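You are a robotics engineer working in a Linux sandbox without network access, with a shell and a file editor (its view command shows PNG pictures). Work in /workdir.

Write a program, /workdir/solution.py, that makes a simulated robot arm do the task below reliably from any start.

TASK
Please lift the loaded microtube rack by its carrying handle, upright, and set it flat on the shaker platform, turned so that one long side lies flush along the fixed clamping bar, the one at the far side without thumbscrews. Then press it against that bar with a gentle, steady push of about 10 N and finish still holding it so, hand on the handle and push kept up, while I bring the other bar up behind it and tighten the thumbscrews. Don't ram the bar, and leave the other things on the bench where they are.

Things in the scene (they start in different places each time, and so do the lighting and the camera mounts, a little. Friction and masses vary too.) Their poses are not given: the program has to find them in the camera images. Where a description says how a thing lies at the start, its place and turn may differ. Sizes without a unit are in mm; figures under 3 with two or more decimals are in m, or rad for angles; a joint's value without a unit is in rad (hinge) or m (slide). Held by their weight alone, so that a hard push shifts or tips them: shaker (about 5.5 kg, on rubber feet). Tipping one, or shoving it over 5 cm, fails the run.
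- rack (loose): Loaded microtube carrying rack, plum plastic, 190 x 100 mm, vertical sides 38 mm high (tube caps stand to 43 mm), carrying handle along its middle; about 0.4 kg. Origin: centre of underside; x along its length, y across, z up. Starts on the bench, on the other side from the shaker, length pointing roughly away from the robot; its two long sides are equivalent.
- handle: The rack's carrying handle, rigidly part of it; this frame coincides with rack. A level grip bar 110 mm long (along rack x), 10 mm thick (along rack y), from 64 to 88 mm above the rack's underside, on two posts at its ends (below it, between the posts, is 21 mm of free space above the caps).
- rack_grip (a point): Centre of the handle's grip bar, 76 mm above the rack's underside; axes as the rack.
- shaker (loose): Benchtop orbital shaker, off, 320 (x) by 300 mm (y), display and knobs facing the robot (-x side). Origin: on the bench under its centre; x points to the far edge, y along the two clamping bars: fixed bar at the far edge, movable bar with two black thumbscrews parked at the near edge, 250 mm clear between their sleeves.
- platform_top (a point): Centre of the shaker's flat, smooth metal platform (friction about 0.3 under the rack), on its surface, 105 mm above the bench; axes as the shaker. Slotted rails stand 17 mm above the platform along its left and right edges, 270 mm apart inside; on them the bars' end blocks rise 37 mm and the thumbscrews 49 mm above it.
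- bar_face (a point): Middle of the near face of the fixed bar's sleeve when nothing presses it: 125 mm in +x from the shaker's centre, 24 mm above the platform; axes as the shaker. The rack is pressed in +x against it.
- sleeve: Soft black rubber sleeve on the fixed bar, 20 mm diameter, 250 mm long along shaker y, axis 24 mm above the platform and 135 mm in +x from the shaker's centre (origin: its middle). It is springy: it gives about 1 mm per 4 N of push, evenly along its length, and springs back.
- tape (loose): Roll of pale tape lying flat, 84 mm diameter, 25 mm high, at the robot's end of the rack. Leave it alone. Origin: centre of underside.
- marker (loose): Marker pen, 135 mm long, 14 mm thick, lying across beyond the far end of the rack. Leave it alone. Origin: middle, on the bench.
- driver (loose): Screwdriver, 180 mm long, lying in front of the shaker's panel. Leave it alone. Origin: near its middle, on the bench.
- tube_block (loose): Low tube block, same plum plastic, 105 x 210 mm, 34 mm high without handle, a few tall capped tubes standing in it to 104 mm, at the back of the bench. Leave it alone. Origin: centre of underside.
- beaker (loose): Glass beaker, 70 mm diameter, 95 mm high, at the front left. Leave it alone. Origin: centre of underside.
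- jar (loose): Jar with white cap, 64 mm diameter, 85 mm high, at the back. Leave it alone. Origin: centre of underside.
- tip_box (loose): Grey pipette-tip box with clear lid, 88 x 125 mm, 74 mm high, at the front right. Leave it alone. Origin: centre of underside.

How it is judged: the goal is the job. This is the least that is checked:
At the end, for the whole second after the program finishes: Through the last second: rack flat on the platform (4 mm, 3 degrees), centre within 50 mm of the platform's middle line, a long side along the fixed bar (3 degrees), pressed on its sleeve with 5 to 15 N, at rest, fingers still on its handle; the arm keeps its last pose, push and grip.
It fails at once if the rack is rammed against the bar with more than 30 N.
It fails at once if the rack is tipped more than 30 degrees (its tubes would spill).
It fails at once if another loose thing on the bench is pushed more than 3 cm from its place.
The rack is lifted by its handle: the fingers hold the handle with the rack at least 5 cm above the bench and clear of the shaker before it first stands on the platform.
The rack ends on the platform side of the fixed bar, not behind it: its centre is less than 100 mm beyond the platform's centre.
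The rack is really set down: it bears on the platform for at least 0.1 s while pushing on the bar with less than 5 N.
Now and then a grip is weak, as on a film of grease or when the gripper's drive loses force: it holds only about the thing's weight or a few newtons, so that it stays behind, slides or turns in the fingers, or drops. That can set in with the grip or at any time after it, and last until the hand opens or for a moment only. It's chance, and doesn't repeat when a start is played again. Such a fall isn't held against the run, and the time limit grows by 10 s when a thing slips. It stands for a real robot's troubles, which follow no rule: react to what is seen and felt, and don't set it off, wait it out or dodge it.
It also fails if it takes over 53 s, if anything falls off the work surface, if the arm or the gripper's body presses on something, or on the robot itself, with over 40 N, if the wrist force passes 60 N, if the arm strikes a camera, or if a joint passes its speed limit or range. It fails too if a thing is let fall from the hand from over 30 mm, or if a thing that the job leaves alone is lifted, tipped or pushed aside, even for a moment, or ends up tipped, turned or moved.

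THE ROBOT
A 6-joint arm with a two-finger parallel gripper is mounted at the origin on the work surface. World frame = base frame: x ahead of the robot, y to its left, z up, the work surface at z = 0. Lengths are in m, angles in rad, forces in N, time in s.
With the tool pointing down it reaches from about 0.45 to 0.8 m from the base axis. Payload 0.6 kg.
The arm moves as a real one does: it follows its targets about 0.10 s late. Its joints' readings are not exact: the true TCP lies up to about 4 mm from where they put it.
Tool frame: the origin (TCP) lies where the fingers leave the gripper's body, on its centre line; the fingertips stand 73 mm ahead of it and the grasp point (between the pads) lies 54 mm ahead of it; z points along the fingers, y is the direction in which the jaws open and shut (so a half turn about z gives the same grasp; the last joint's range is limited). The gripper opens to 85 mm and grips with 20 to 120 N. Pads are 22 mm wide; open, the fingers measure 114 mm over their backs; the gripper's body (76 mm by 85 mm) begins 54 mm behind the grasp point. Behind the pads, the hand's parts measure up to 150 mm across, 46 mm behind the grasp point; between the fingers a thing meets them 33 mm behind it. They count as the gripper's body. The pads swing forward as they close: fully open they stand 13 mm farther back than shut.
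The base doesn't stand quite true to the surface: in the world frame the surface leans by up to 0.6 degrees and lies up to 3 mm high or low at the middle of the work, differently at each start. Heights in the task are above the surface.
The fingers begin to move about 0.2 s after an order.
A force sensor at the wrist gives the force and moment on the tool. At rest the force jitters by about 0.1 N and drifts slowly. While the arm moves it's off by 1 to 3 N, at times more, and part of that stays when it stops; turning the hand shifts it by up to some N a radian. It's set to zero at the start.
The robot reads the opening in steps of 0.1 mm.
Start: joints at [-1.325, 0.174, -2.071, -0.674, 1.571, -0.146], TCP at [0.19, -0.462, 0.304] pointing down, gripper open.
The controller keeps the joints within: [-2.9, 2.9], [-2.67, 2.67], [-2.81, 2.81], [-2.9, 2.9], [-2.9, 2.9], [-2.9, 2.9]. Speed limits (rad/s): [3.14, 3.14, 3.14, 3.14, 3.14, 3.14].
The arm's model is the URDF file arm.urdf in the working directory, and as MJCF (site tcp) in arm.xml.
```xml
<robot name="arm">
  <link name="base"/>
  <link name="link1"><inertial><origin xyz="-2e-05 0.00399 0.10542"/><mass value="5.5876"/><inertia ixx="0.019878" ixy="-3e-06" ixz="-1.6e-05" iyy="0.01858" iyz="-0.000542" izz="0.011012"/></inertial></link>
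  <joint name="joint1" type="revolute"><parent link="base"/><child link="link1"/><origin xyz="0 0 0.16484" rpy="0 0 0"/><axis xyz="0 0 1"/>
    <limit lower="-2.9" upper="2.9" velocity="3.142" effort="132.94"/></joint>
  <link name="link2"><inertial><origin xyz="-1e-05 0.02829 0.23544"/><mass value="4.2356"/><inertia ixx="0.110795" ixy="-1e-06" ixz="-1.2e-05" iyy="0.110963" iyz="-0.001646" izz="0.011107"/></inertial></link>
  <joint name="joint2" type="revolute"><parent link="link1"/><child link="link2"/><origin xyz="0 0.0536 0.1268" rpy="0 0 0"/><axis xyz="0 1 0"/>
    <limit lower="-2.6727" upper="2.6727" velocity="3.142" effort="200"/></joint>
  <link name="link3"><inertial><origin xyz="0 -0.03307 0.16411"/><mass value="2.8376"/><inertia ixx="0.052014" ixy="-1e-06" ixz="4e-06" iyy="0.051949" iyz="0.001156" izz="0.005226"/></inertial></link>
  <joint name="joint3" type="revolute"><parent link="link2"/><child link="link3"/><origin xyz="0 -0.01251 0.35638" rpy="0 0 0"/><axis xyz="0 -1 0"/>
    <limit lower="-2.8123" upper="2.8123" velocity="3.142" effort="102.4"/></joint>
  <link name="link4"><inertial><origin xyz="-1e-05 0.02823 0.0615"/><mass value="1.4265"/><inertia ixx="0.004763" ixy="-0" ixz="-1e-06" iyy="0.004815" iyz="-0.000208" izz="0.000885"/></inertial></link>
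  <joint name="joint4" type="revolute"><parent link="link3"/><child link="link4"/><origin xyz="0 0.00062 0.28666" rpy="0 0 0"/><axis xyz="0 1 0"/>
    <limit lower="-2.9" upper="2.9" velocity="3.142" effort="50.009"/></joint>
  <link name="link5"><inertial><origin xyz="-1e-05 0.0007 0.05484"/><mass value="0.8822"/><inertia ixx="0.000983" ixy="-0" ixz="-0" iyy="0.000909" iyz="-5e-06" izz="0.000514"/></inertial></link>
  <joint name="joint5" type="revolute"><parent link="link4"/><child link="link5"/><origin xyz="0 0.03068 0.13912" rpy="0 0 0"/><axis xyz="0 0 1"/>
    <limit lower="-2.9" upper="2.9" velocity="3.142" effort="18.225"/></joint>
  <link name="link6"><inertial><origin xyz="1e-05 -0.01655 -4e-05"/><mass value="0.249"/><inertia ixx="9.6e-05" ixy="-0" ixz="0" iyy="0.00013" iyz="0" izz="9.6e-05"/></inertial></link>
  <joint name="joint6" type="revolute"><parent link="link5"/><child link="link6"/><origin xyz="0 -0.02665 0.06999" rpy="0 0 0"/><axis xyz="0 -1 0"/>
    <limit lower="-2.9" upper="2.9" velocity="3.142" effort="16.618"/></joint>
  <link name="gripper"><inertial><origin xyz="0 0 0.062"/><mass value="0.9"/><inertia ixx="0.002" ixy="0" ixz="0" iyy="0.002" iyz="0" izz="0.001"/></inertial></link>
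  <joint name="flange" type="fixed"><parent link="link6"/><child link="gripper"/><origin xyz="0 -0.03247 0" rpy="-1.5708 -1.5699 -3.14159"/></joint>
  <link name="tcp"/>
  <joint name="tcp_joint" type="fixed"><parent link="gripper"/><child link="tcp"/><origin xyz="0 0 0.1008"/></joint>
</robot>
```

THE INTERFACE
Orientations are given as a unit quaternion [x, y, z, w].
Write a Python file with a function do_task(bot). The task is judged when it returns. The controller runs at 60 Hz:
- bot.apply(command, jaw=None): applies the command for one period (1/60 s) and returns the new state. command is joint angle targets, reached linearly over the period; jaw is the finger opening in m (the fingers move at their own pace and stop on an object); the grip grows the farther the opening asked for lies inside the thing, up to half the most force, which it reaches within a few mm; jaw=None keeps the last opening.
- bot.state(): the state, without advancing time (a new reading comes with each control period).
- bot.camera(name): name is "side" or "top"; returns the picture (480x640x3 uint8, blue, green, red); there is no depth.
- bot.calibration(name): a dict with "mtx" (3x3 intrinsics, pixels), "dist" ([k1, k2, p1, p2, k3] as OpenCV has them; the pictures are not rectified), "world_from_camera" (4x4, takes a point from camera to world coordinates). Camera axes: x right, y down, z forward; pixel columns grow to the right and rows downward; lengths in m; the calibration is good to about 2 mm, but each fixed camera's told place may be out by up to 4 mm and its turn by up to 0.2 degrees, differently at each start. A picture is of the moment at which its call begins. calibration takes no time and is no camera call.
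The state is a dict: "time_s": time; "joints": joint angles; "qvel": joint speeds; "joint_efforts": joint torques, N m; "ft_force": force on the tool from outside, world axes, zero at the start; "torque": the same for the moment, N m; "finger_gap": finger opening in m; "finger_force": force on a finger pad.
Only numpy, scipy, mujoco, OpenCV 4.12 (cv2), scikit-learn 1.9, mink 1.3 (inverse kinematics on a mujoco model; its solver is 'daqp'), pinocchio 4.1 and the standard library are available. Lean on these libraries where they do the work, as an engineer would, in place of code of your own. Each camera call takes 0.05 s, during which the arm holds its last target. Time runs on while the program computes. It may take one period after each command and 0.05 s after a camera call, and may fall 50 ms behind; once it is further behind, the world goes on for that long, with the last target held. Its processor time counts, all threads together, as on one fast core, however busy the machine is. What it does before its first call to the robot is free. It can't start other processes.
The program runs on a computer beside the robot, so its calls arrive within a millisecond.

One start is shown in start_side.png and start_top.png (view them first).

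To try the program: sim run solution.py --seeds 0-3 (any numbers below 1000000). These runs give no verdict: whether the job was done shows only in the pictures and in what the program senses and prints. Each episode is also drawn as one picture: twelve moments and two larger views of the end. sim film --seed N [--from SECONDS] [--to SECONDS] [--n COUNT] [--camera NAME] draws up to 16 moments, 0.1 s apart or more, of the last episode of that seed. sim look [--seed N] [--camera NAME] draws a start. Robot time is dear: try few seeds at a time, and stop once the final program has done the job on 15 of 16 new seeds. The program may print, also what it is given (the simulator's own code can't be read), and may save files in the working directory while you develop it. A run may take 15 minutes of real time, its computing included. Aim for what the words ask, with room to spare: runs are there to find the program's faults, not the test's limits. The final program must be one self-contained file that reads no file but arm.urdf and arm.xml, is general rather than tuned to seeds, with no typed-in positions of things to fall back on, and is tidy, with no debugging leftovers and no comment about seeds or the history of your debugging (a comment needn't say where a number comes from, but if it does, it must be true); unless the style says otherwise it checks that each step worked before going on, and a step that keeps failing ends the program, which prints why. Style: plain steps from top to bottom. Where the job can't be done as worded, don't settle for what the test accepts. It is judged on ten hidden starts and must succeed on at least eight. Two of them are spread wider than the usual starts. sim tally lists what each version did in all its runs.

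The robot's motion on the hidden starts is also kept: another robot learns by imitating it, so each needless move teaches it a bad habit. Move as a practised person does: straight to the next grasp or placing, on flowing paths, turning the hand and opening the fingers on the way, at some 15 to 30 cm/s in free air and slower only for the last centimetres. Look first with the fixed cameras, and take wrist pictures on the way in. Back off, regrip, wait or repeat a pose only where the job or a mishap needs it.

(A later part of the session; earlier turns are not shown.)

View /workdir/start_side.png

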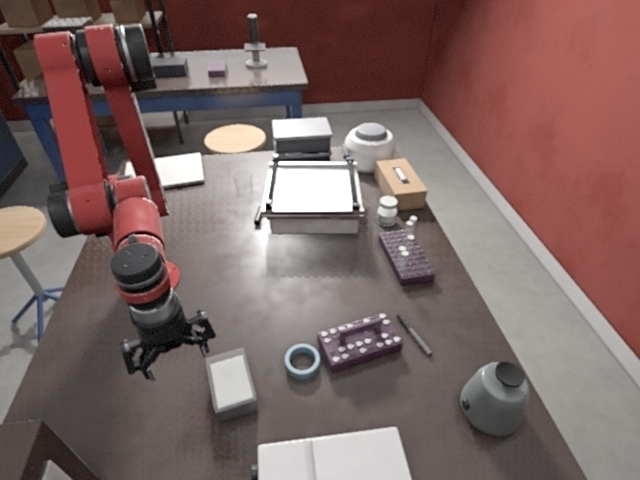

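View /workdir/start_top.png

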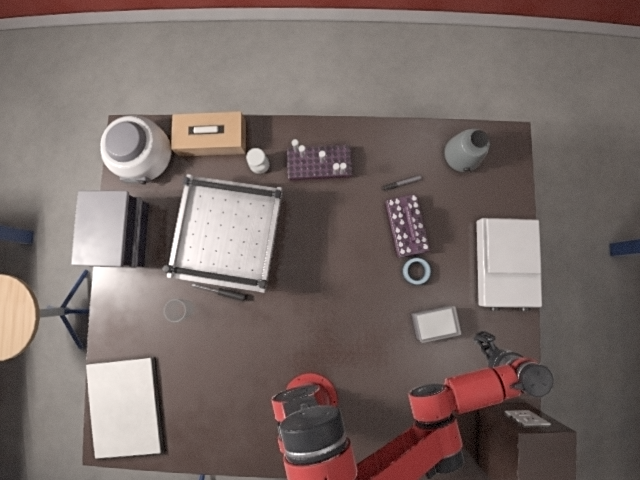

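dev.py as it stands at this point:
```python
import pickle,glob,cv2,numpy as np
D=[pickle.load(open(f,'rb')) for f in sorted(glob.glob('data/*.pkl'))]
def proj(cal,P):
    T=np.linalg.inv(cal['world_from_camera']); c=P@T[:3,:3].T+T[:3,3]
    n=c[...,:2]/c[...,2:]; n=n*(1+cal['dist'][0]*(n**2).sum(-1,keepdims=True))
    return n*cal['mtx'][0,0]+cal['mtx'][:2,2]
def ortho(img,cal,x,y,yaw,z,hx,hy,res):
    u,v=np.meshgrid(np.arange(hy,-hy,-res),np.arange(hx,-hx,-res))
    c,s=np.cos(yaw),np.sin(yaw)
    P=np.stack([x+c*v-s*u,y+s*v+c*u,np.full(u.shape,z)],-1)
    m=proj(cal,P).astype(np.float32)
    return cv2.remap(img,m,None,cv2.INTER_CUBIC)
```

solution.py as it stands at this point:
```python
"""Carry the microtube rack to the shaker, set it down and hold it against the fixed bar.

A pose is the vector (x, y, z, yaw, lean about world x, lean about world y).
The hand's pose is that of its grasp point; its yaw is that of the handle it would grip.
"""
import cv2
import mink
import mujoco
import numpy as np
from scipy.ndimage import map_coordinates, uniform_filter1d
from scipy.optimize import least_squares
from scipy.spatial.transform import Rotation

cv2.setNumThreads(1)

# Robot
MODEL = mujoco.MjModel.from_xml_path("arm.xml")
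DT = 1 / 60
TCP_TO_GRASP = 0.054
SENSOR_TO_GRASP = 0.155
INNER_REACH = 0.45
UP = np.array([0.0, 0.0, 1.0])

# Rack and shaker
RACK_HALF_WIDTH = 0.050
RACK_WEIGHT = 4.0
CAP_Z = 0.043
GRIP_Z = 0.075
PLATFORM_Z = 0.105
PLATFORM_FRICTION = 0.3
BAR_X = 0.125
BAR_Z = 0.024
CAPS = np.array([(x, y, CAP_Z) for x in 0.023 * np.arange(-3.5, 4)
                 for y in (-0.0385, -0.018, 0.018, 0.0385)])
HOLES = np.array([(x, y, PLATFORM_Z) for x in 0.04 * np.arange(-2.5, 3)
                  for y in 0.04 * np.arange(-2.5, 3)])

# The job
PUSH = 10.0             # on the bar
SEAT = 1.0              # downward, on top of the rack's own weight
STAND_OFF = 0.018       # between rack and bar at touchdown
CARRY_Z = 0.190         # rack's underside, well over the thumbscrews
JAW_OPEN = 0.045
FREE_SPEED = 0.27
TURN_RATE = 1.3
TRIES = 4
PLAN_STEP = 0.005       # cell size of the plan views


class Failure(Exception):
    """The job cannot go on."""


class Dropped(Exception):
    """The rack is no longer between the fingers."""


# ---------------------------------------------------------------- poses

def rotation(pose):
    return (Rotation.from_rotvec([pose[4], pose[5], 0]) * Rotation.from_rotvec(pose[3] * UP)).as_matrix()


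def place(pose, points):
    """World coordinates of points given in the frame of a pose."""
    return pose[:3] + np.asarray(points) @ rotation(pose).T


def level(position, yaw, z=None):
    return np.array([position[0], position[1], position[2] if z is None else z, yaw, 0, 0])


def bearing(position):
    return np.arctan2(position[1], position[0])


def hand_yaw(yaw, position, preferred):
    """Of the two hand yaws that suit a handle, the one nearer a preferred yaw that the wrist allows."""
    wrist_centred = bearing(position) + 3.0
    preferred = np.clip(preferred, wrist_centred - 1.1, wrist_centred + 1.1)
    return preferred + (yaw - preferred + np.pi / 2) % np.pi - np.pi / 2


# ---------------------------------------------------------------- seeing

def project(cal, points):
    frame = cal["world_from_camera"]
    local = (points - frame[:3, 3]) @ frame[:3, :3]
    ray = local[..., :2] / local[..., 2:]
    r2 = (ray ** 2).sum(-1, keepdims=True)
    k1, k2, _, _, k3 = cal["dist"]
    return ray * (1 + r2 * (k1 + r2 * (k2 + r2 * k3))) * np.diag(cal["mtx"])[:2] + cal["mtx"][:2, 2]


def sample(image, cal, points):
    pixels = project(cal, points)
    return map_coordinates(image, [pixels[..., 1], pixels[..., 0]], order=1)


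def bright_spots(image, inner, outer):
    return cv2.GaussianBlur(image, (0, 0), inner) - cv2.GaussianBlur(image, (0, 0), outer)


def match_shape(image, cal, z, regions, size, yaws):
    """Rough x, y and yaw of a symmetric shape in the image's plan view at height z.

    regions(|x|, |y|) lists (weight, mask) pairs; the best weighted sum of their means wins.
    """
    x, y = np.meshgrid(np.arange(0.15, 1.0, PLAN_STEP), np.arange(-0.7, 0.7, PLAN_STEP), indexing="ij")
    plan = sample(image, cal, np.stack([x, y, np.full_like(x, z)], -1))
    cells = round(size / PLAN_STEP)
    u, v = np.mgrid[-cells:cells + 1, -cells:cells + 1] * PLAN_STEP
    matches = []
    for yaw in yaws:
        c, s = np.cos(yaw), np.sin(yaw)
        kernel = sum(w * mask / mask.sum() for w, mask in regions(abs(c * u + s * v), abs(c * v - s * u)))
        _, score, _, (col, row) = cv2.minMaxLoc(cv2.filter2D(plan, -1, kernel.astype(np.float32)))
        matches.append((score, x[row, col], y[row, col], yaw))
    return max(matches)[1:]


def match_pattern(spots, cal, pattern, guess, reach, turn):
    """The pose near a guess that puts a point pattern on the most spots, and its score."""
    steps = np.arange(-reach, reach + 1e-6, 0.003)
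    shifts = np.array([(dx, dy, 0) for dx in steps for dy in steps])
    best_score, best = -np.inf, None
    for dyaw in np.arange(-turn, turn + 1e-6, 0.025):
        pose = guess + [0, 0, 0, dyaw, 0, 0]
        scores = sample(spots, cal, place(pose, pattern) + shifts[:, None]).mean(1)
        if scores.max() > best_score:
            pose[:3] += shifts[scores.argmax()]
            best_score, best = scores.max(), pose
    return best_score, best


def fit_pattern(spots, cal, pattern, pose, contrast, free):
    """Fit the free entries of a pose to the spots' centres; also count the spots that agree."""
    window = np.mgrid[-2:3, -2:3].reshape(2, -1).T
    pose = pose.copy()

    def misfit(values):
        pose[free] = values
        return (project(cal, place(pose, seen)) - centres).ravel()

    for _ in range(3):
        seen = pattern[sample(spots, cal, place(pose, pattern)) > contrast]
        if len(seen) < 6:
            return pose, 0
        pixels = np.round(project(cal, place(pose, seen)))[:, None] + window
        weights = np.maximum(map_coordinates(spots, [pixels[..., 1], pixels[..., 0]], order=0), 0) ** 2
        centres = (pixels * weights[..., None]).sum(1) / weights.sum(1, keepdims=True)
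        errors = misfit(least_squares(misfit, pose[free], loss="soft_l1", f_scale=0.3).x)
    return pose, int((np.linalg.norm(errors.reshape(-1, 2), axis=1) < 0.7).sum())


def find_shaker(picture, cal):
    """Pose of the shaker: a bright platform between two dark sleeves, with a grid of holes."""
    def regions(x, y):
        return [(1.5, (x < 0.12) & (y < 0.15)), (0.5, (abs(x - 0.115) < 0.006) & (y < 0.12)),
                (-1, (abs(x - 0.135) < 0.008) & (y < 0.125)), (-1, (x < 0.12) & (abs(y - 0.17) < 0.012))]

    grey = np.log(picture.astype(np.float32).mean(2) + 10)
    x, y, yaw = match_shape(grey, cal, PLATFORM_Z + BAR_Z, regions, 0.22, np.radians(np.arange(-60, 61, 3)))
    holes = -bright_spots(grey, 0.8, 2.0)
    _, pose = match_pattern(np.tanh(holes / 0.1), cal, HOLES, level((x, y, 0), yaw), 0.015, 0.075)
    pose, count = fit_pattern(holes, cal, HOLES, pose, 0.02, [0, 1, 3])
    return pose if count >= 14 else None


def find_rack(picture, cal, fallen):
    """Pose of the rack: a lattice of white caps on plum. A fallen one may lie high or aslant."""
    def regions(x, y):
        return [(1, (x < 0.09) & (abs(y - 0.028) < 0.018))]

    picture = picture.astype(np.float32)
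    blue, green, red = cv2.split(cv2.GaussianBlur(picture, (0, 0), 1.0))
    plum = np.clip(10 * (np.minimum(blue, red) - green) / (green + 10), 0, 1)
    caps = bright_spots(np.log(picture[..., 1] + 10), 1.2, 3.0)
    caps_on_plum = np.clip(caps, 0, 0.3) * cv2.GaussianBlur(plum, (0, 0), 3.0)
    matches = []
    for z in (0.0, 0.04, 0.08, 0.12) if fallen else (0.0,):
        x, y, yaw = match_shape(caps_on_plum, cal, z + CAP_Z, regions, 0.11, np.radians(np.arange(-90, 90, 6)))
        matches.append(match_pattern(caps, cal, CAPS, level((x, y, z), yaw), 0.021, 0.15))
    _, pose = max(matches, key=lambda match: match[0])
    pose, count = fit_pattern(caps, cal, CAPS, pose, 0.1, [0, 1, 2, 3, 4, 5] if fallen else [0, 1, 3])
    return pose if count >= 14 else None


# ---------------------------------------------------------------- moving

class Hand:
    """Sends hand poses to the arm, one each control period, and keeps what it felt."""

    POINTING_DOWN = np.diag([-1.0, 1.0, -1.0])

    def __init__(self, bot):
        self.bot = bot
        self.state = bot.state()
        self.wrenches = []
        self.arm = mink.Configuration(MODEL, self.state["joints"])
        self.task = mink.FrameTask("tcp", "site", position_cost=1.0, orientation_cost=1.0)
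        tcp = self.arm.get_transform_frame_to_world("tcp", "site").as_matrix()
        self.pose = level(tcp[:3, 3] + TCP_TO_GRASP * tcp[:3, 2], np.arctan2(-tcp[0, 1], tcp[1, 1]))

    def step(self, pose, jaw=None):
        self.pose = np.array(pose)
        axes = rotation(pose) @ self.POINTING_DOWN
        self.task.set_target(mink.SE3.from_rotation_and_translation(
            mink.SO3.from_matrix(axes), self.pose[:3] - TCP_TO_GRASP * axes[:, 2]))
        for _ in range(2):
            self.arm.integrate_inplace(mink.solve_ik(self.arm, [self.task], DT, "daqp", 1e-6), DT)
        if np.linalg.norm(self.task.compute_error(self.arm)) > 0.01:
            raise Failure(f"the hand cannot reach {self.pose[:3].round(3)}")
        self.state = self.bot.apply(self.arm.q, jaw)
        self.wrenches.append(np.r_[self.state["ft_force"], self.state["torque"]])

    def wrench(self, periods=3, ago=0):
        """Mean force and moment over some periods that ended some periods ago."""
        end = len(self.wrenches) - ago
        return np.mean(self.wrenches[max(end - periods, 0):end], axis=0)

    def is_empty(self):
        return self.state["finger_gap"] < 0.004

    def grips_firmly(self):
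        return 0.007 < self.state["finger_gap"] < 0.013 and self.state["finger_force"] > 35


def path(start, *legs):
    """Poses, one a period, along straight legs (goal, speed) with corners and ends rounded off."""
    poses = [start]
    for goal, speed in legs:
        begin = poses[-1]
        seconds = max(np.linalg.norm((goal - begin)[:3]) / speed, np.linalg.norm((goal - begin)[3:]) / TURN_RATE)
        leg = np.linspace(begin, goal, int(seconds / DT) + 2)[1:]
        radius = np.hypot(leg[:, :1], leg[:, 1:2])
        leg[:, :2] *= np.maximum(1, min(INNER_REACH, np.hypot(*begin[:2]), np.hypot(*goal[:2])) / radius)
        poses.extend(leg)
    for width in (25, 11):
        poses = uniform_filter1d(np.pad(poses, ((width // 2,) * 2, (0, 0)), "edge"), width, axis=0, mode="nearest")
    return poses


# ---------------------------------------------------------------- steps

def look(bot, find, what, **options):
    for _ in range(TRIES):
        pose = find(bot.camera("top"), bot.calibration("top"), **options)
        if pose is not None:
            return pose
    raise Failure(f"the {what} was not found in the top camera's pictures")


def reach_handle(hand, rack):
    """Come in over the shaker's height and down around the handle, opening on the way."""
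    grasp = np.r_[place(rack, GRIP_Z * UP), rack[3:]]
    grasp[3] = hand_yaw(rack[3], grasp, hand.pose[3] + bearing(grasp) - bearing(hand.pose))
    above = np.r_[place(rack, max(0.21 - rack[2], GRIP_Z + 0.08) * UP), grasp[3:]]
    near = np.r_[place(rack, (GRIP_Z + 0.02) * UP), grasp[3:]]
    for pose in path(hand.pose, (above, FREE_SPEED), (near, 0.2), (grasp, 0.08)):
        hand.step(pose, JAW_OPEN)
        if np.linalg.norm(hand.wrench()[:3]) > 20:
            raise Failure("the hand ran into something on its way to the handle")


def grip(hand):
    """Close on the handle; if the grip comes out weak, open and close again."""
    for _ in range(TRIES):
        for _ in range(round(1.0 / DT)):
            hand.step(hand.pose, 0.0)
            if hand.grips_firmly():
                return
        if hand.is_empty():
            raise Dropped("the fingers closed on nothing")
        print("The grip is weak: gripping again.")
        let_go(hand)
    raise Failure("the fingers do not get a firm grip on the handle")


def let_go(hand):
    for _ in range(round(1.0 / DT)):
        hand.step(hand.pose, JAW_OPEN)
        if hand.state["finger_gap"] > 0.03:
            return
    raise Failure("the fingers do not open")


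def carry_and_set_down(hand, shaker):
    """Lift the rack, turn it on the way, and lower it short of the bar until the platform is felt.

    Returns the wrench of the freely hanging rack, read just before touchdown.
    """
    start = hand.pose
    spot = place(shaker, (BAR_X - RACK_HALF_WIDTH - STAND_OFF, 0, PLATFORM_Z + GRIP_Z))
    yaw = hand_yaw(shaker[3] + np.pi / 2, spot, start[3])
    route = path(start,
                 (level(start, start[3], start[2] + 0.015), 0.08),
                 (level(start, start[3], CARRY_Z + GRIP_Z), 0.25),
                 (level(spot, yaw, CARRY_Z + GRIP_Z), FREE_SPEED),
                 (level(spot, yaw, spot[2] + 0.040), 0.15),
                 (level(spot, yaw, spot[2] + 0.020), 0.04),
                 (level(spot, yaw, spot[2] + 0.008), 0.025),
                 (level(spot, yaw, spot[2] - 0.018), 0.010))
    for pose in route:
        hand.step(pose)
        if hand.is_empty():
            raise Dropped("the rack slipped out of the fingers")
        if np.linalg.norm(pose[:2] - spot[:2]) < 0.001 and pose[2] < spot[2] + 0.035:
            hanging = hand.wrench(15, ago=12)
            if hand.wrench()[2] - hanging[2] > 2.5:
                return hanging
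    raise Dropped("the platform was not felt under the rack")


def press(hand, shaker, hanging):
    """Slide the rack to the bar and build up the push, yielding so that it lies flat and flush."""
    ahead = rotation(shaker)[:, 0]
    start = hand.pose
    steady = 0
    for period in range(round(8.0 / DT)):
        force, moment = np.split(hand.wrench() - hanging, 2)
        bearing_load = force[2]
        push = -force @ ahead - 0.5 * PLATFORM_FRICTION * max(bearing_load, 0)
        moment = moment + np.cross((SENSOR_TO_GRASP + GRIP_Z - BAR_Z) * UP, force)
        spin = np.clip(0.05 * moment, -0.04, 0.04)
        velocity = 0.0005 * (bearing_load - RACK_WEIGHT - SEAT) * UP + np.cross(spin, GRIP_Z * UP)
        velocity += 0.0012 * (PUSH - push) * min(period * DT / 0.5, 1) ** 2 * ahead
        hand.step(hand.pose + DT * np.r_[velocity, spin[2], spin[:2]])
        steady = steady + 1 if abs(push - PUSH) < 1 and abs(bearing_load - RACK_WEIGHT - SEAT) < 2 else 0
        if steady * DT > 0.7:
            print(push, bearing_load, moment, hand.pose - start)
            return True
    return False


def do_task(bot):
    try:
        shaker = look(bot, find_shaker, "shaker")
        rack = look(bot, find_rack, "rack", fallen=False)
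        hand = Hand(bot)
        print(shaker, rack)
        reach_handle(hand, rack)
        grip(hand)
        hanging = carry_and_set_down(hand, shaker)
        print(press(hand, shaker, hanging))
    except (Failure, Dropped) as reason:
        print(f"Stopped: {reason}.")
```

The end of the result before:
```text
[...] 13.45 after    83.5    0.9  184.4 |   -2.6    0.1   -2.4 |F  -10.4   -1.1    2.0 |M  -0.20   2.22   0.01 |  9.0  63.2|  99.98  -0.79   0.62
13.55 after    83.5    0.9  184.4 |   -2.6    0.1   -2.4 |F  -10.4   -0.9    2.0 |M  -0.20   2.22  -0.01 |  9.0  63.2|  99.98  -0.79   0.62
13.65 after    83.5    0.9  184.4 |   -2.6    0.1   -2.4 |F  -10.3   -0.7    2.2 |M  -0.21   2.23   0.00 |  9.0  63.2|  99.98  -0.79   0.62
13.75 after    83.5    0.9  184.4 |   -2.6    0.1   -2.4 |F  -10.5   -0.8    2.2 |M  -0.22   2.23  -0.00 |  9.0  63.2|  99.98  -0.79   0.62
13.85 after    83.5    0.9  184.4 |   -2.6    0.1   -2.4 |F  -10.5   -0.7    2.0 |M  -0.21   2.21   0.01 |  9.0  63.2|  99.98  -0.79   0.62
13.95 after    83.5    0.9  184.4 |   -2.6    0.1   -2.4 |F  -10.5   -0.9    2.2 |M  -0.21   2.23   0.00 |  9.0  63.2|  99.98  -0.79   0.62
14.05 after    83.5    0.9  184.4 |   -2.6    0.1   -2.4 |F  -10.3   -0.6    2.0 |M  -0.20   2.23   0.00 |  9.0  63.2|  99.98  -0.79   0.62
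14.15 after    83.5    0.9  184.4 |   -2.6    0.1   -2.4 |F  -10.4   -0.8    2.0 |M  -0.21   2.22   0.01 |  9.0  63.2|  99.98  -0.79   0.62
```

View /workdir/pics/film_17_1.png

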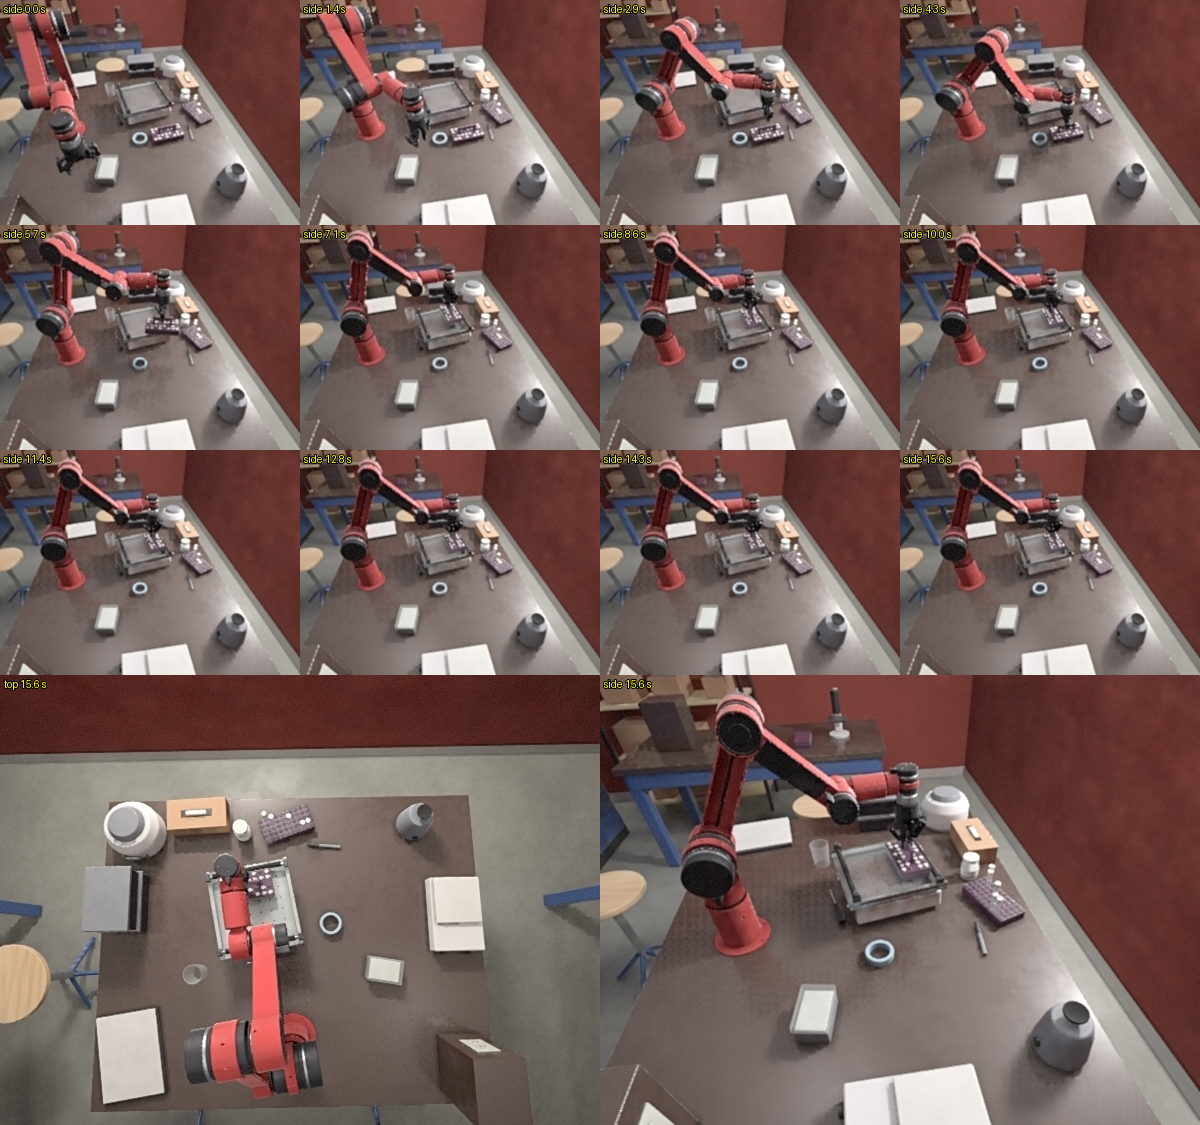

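```bash
cd /workdir; python - <<'E'
s=open('solution.py').read()
s=s.replace('''class Dropped(Exception):
    """The rack is no longer between the fingers."""
''','''class Mishap(Exception):
    """The rack has to be taken up again; in_place says that it stands where it was gripped."""

    def __init__(self, what, in_place=False):
        super().__init__(what)
        self.in_place = in_place
''')
s=s.replace('''    pose, count = fit_pattern(caps, cal, CAPS, pose, 0.1, [0, 1, 2, 3, 4, 5] if fallen else [0, 1, 3])
    return pose if count >= 14 else None
''','''    if fallen:
        pose, count = fit_pattern(caps, cal, CAPS, pose, 0.1, [0, 1, 2, 3, 4, 5])
        support = 0.0 if pose[2] < PLATFORM_Z / 2 else PLATFORM_Z
        if abs(pose[2] - support) > 0.02 or lean(pose) > 0.1:
            return pose if count >= 14 else None
        pose = level(pose, pose[3], support)
    pose, count = fit_pattern(caps, cal, CAPS, pose, 0.1, [0, 1, 3])
    return pose if count >= 14 else None
''')
s=s.replace('''def bearing(position):''','''def raised(pose, height):
    return pose + [0, 0, height, 0, 0, 0]


def lean(pose):
    return np.hypot(pose[4], pose[5])


def is_over(pose, other, within=0.002):
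    return np.linalg.norm(pose[:2] - other[:2]) < within


def bearing(position):''')
s=s.replace('''        self.pose = level(tcp[:3, 3] + TCP_TO_GRASP * tcp[:3, 2], np.arctan2(-tcp[0, 1], tcp[1, 1]))

    def step(self, pose, jaw=None):
        self.pose = np.array(pose)
''','''        fingers = tcp[:3, 2]
        self.pose = np.r_[tcp[:3, 3] + TCP_TO_GRASP * fingers, np.arctan2(-tcp[0, 1], tcp[1, 1]),
                          fingers[1], -fingers[0]]
        self.stride = np.zeros(6)

    def step(self, pose, jaw=None):
        self.stride = pose - self.pose
        self.pose = np.array(pose)
''')
s=s.replace('''    def wrench(self, periods''','''    def hold(self, seconds):
        for _ in range(round(seconds / DT)):
            self.step(self.pose)

    def brake(self):
        for stride in np.linspace(self.stride, 0, 12):
            self.step(self.pose + stride)

    def wrench(self, periods''')
s=s[:s.index("def reach_handle")]+'''def reach_handle(hand, rack):
    """Come in above the shaker's height and down around the handle, setting the fingers on the way."""
    grasp = np.r_[place(rack, GRIP_Z * UP), rack[3:]]
    grasp[3] = hand_yaw(rack[3], grasp, hand.pose[3] + bearing(grasp) - bearing(hand.pose))
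    above = np.r_[place(grasp, max(APPROACH_Z - grasp[2], 0.08) * UP), grasp[3:]]
    near = np.r_[place(grasp, 0.02 * UP), grasp[3:]]
    if is_over(hand.pose, grasp, within=0.015):
        route = path(hand.pose, (grasp, 0.1))
    else:
        route = path(hand.pose, (above, FREE_SPEED), (near, 0.2 if lean(rack) == 0 else 0.08), (grasp, 0.08))
    for pose in route:
        hand.step(pose, JAW_OPEN)
        if np.linalg.norm(hand.wrench()[:3]) > 15:
            raise Mishap("the hand touched something on its way to the handle")


def let_go(hand):
    for _ in range(round(1.5 / DT)):
        hand.step(hand.pose, JAW_OPEN)
        if hand.state["finger_gap"] > JAW_OPEN - 0.005:
            return
    raise Failure("the fingers do not open")


def grip(hand):
    """Close on the handle; if the grip comes out weak, open and close again."""
    for _ in range(TRIES):
        for _ in range(round(0.9 / DT)):
            hand.step(hand.pose, 0.0)
            if hand.grips_firmly():
                return
        if not 0.007 < hand.state["finger_gap"] < 0.02:
            raise Mishap("the fingers did not close on the handle")
        print("The grip is weak: gripping again.")
        let_go(hand)
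    raise Failure("the fingers do not get a firm grip on the handle")


def landing(spot, height):
    """The ever slower legs down to a spot from a height; a rack that has slid touches early."""
    legs = [(raised(spot, 0.040), 0.15), (raised(spot, 0.020), 0.04), (raised(spot, 0.008), 0.025)]
    return [leg for leg in legs if leg[0][2] < height]


def feel_touchdown(hand):
    """If the rack has just come to stand, the wrench that it gave hanging free; else None."""
    hanging = hand.wrench(15, ago=12)
    if hand.wrench()[2] - hanging[2] > TOUCH:
        hand.hold(0.15)
        if hand.wrench()[2] - hanging[2] > TOUCH:
            return hanging
    return None


def put_back(hand, start):
    for pose in path(hand.pose, *landing(start, hand.pose[2]), (start, 0.02)):
        hand.step(pose)
        if hand.is_empty():
            raise Mishap("the rack slipped out of the fingers", in_place=pose[2] < start[2] + SHORT_FALL)
        if pose[2] < start[2] + 0.04 and feel_touchdown(hand) is not None:
            return


def carry_and_set_down(hand, spot):
    """Lift the rack, turn it on the way and lower it until the platform is felt.

    Returns the wrench of the freely hanging rack, read just before touchdown.
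    """
    start = hand.pose
    height = CARRY_Z + GRIP_Z
    route = path(start, (raised(start, 0.015), 0.08), (level(start, start[3], height), 0.25),
                 (level(spot, spot[3], height), FREE_SPEED), *landing(spot, height), (raised(spot, -0.018), 0.010))
    for pose in route:
        hand.step(pose)
        lifting = is_over(pose, start, within=0.01) and hand.stride[2] >= 0
        if hand.is_empty():
            hand.brake()
            raise Mishap("the rack slipped out of the fingers", in_place=lifting and pose[2] < start[2] + SHORT_FALL)
        if lifting and not hand.grips_firmly():
            hand.brake()
            put_back(hand, start)
            raise Mishap("the grip went weak in the lift", in_place=True)
        if not lifting and is_over(pose, spot) and pose[2] < spot[2] + 0.04:
            hanging = feel_touchdown(hand)
            if hanging is not None:
                return hanging
    raise Mishap("the platform was not felt under the rack")


def regrip(hand, pose):
    """Take the standing rack afresh. Returns the wrench that it would give hanging free."""
    let_go(hand)
    for step in path(hand.pose, (pose, 0.08)):
        hand.step(step)
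    hand.hold(0.2)
    hanging = hand.wrench(8) - np.r_[RACK_WEIGHT * UP, 0, 0, 0]
    grip(hand)
    return hanging


def press(hand, ahead, spot, hanging):
    """Slide the rack to the bar and build up the push, yielding so that it lies flat and flush.

    Returns the steady push on the bar, or None if the rack does not sit right in the fingers.
    """
    steady = 0
    for period in range(round(8.0 / DT)):
        offset = hand.pose - spot
        if not hand.grips_firmly() or abs(offset[2]) > 0.013 or lean(offset) > 0.05 or abs(offset[3]) > 0.08:
            return None
        if offset[:3] @ ahead > STAND_OFF + 0.025:
            raise Mishap("the bar was not felt where it was seen")

        force, moment = np.split(hand.wrench() - hanging, 2)
        load = force[2]
        # The platform's friction takes anything from none to all of its share: allow for half.
        push = -force @ ahead - 0.5 * PLATFORM_FRICTION * max(load, 0)
        moment = moment + np.cross((SENSOR_TO_GRASP + GRIP_Z - BAR_Z) * UP, force)
        spin = np.clip(0.05 * moment, -0.04, 0.04)
        velocity = (0.0014 * (PUSH - push) * min(period * DT / 0.4, 1) * ahead
                    + 0.0005 * (load - RACK_WEIGHT - SEAT) * UP + np.cross(spin, GRIP_Z * UP))
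        hand.step(hand.pose + DT * np.r_[velocity, spin[2], spin[:2]])

        settled = abs(push - PUSH) < 1 and 2 < load < 10 and np.abs(moment).max() < 0.25
        steady = steady + 1 if settled else 0
        if steady * DT > 0.6:
            return push
    return None


def place_and_press(hand, shaker):
    """With the rack in hand, bring it to the shaker and hold it against the bar."""
    ahead = rotation(shaker)[:, 0]
    position = place(shaker, (BAR_X - RACK_HALF_WIDTH - STAND_OFF, 0, PLATFORM_Z + GRIP_Z))
    spot = level(position, hand_yaw(shaker[3] + np.pi / 2, position, hand.pose[3]))
    hanging = carry_and_set_down(hand, spot)
    for _ in range(TRIES):
        push = press(hand, ahead, spot, hanging)
        if push is not None:
            return push
        print("The rack does not sit right in the fingers: gripping again.")
        slid = max((hand.pose - spot)[:3] @ ahead - 0.006, 0)
        hanging = regrip(hand, level(position + slid * ahead, spot[3]))
    raise Failure("the push on the bar does not settle")


def find_fallen_rack(bot, hand):
    """Take the arm out of the top camera's view of the rack, and look for it."""
    swing = np.copysign(0.6, hand.pose[1])
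    side = bearing(hand.pose) + swing
    height = CARRY_Z + GRIP_Z
    clear = level(INNER_REACH * np.array([np.cos(side), np.sin(side)]), hand.pose[3] + swing, height)
    for pose in path(hand.pose, (level(hand.pose, hand.pose[3], height), 0.2), (clear, FREE_SPEED)):
        hand.step(pose)
    rack = look(bot, find_rack, "fallen rack", fallen=True)
    if lean(rack) > np.radians(30):
        raise Failure("the rack has tipped over")
    return rack


def do_task(bot):
    try:
        shaker = look(bot, find_shaker, "shaker")
        rack = look(bot, find_rack, "rack", fallen=False)
        hand = Hand(bot)
        for tries_left in reversed(range(TRIES)):
            try:
                reach_handle(hand, rack)
                grip(hand)
                push = place_and_press(hand, shaker)
                print(f"Holding the rack against the bar with {push:.1f} N.")
                return
            except Mishap as mishap:
                if not tries_left:
                    raise Failure(f"{mishap}, on the last of {TRIES} tries") from mishap
                print(f"Trying again: {mishap}.")
                let_go(hand)
                if not mishap.in_place:
                    rack = find_fallen_rack(bot, hand)
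    except Failure as failure:
        print(f"Stopped: {failure}.")
'''
s=s.replace("JAW_OPEN = 0.045\n","APPROACH_Z = 0.210      # grasp point, with the fingertips well over the thumbscrews\nTOUCH = 3.0             # rise in upward force that tells of touchdown\nSHORT_FALL = 0.090      # a rack lost before the hand is sent this high has barely left its place\nJAW_OPEN = 0.045\n")
open('solution.py','w').write(s)
E
cat > margin.py <<'E'
from dev import *; import solution as s, sys
ims=[(d['top'],d['top_cal']) for d in D]
for f in glob.glob('logs/*_*.pkl'):
    d=pickle.load(open(f,'rb')); ims.append((d['pics'][0],d['cal']))
mm=cv2.minMaxLoc; acc=[]
def spy(a): acc.append(a); return mm(a)
cv2.minMaxLoc=spy
fp=s.fit_pattern; cnt=[]
def fp2(*a): r=fp(*a); cnt.append(r[1]); return r
s.fit_pattern=fp2
def ratio(r):
    m=np.max(acc,0); acc.clear(); i,j=np.unravel_index(m.argmax(),m.shape); b=m.max(); m[max(i-r,0):i+r,max(j-r,0):j+r]=-9; return round(float(m.max()/b),2)
for im,cal in ims:
    a=s.find_shaker(im,cal); r1=ratio(6); b=s.find_rack(im,cal,False); print(r1,ratio(30),cnt[-2:],end=' | ')
E
python margin.py
cat solution.py harness.py > t.py; sim run t.py --seeds 20-27 | grep -v -e drawn -e printed:
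```

```text
0.75 0.5 [36, 23] | 0.91 0.59 [36, 23] | 0.68 0.7 [36, 23] | 0.7 0.46 [36, 23] | 0.77 0.66 [36, 23] | 0.76 0.48 [36, 23] | 0.79 0.66 [36, 23] | 0.87 0.44 [36, 23] | 0.71 0.6 [36, 23] | 0.77 0.71 [36, 23] | 0.72 0.68 [34, 23] | 0.76 0.49 [36, 23] | 0.67 0.7 [36, 23] | 0.7 0.46 [36, 23] | 0.77 0.64 [36, 23] | 0.92 0.59 [36, 23] | seed 20: ran (15.98 s, 0.23 s of it while the program computed)
  peaks (forces smoothed over 0.04 s; joint_speed as a share of its limit): {'wrist_N': 11.49, 'joint_speed': 0.21}
    Holding the rack against the bar with 9.2 N.
    logs/479_74.pkl end 13.6 min grip 62.3 q6 -1.57 drift [-0.062   0.0393 -0.614 ]
seed 21: ran (19.48 s, 0.23 s of it while the program computed)
  peaks (forces smoothed over 0.04 s; joint_speed as a share of its limit): {'wrist_N': 11.51, 'joint_speed': 0.24}
    Trying again: the rack slipped out of the fingers.
    Holding the rack against the bar with 9.3 N.
    logs/439_-329.pkl end 17.1 min grip 33.6 q6 1.04 drift [-0.1035  0.036  -0.184 ]
seed 22: ran (14.97 s, 0.23 s of it while the program computed)
  peaks (forces smoothed over 0.04 s; joint_speed as a share of its limit): {'wrist_N': 12.04, 'joint_speed': 0.24}
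    Holding the rack against the bar with 9.4 N.
    logs/506_240.pkl end 12.6 min grip 62.1 q6 -1.35 drift [-0.044   0.0117 -0.205 ]
seed 23: ran (19.55 s, 0.23 s of it while the program computed)
  peaks (forces smoothed over 0.04 s; joint_speed as a share of its limit): {'wrist_N': 11.14, 'joint_speed': 0.35}
    Trying again: the grip went weak in the lift.
    Holding the rack against the bar with 9.4 N.
    logs/504_-240.pkl end 17.1 min grip 28.2 q6 -1.93 drift [-0.0312 -0.0801 -0.1915]
seed 24: ran (15.04 s, 0.23 s of it while the program computed)
  peaks (forces smoothed over 0.04 s; joint_speed as a share of its limit): {'wrist_N': 11.82, 'joint_speed': 0.42}
    Holding the rack against the bar with 9.6 N.
    logs/463_334.pkl end 12.6 min grip 61.5 q6 2.01 drift [ 0.1591  0.0469 -0.2213]
seed 25: ran (16.11 s, 0.23 s of it while the program computed)
  peaks (forces smoothed over 0.04 s; joint_speed as a share of its limit): {'wrist_N': 11.35, 'joint_speed': 0.38}
    Holding the rack against the bar with 9.4 N.
    logs/481_-183.pkl end 13.7 min grip 62.0 q6 -1.96 drift [-0.1163 -0.0699 -0.1424]
seed 26: ran (15.82 s, 0.23 s of it while the program computed)
  peaks (forces smoothed over 0.04 s; joint_speed as a share of its limit): {'wrist_N': 11.8, 'joint_speed': 0.34}
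    Holding the rack against the bar with 9.4 N.
    logs/481_-301.pkl end 13.4 min grip 61.6 q6 0.9 drift [-0.0293 -0.0846 -0.1185]
seed 27: ran (14.93 s, 0.22 s of it while the program computed)
  peaks (forces smoothed over 0.04 s; joint_speed as a share of its limit): {'wrist_N': 10.81, 'joint_speed': 0.39}
    Holding the rack against the bar with 9.6 N.
    logs/457_284.pkl end 12.5 min grip 61.8 q6 2.0 drift [-0.0852  0.1102 -0.2609]
8 run
```

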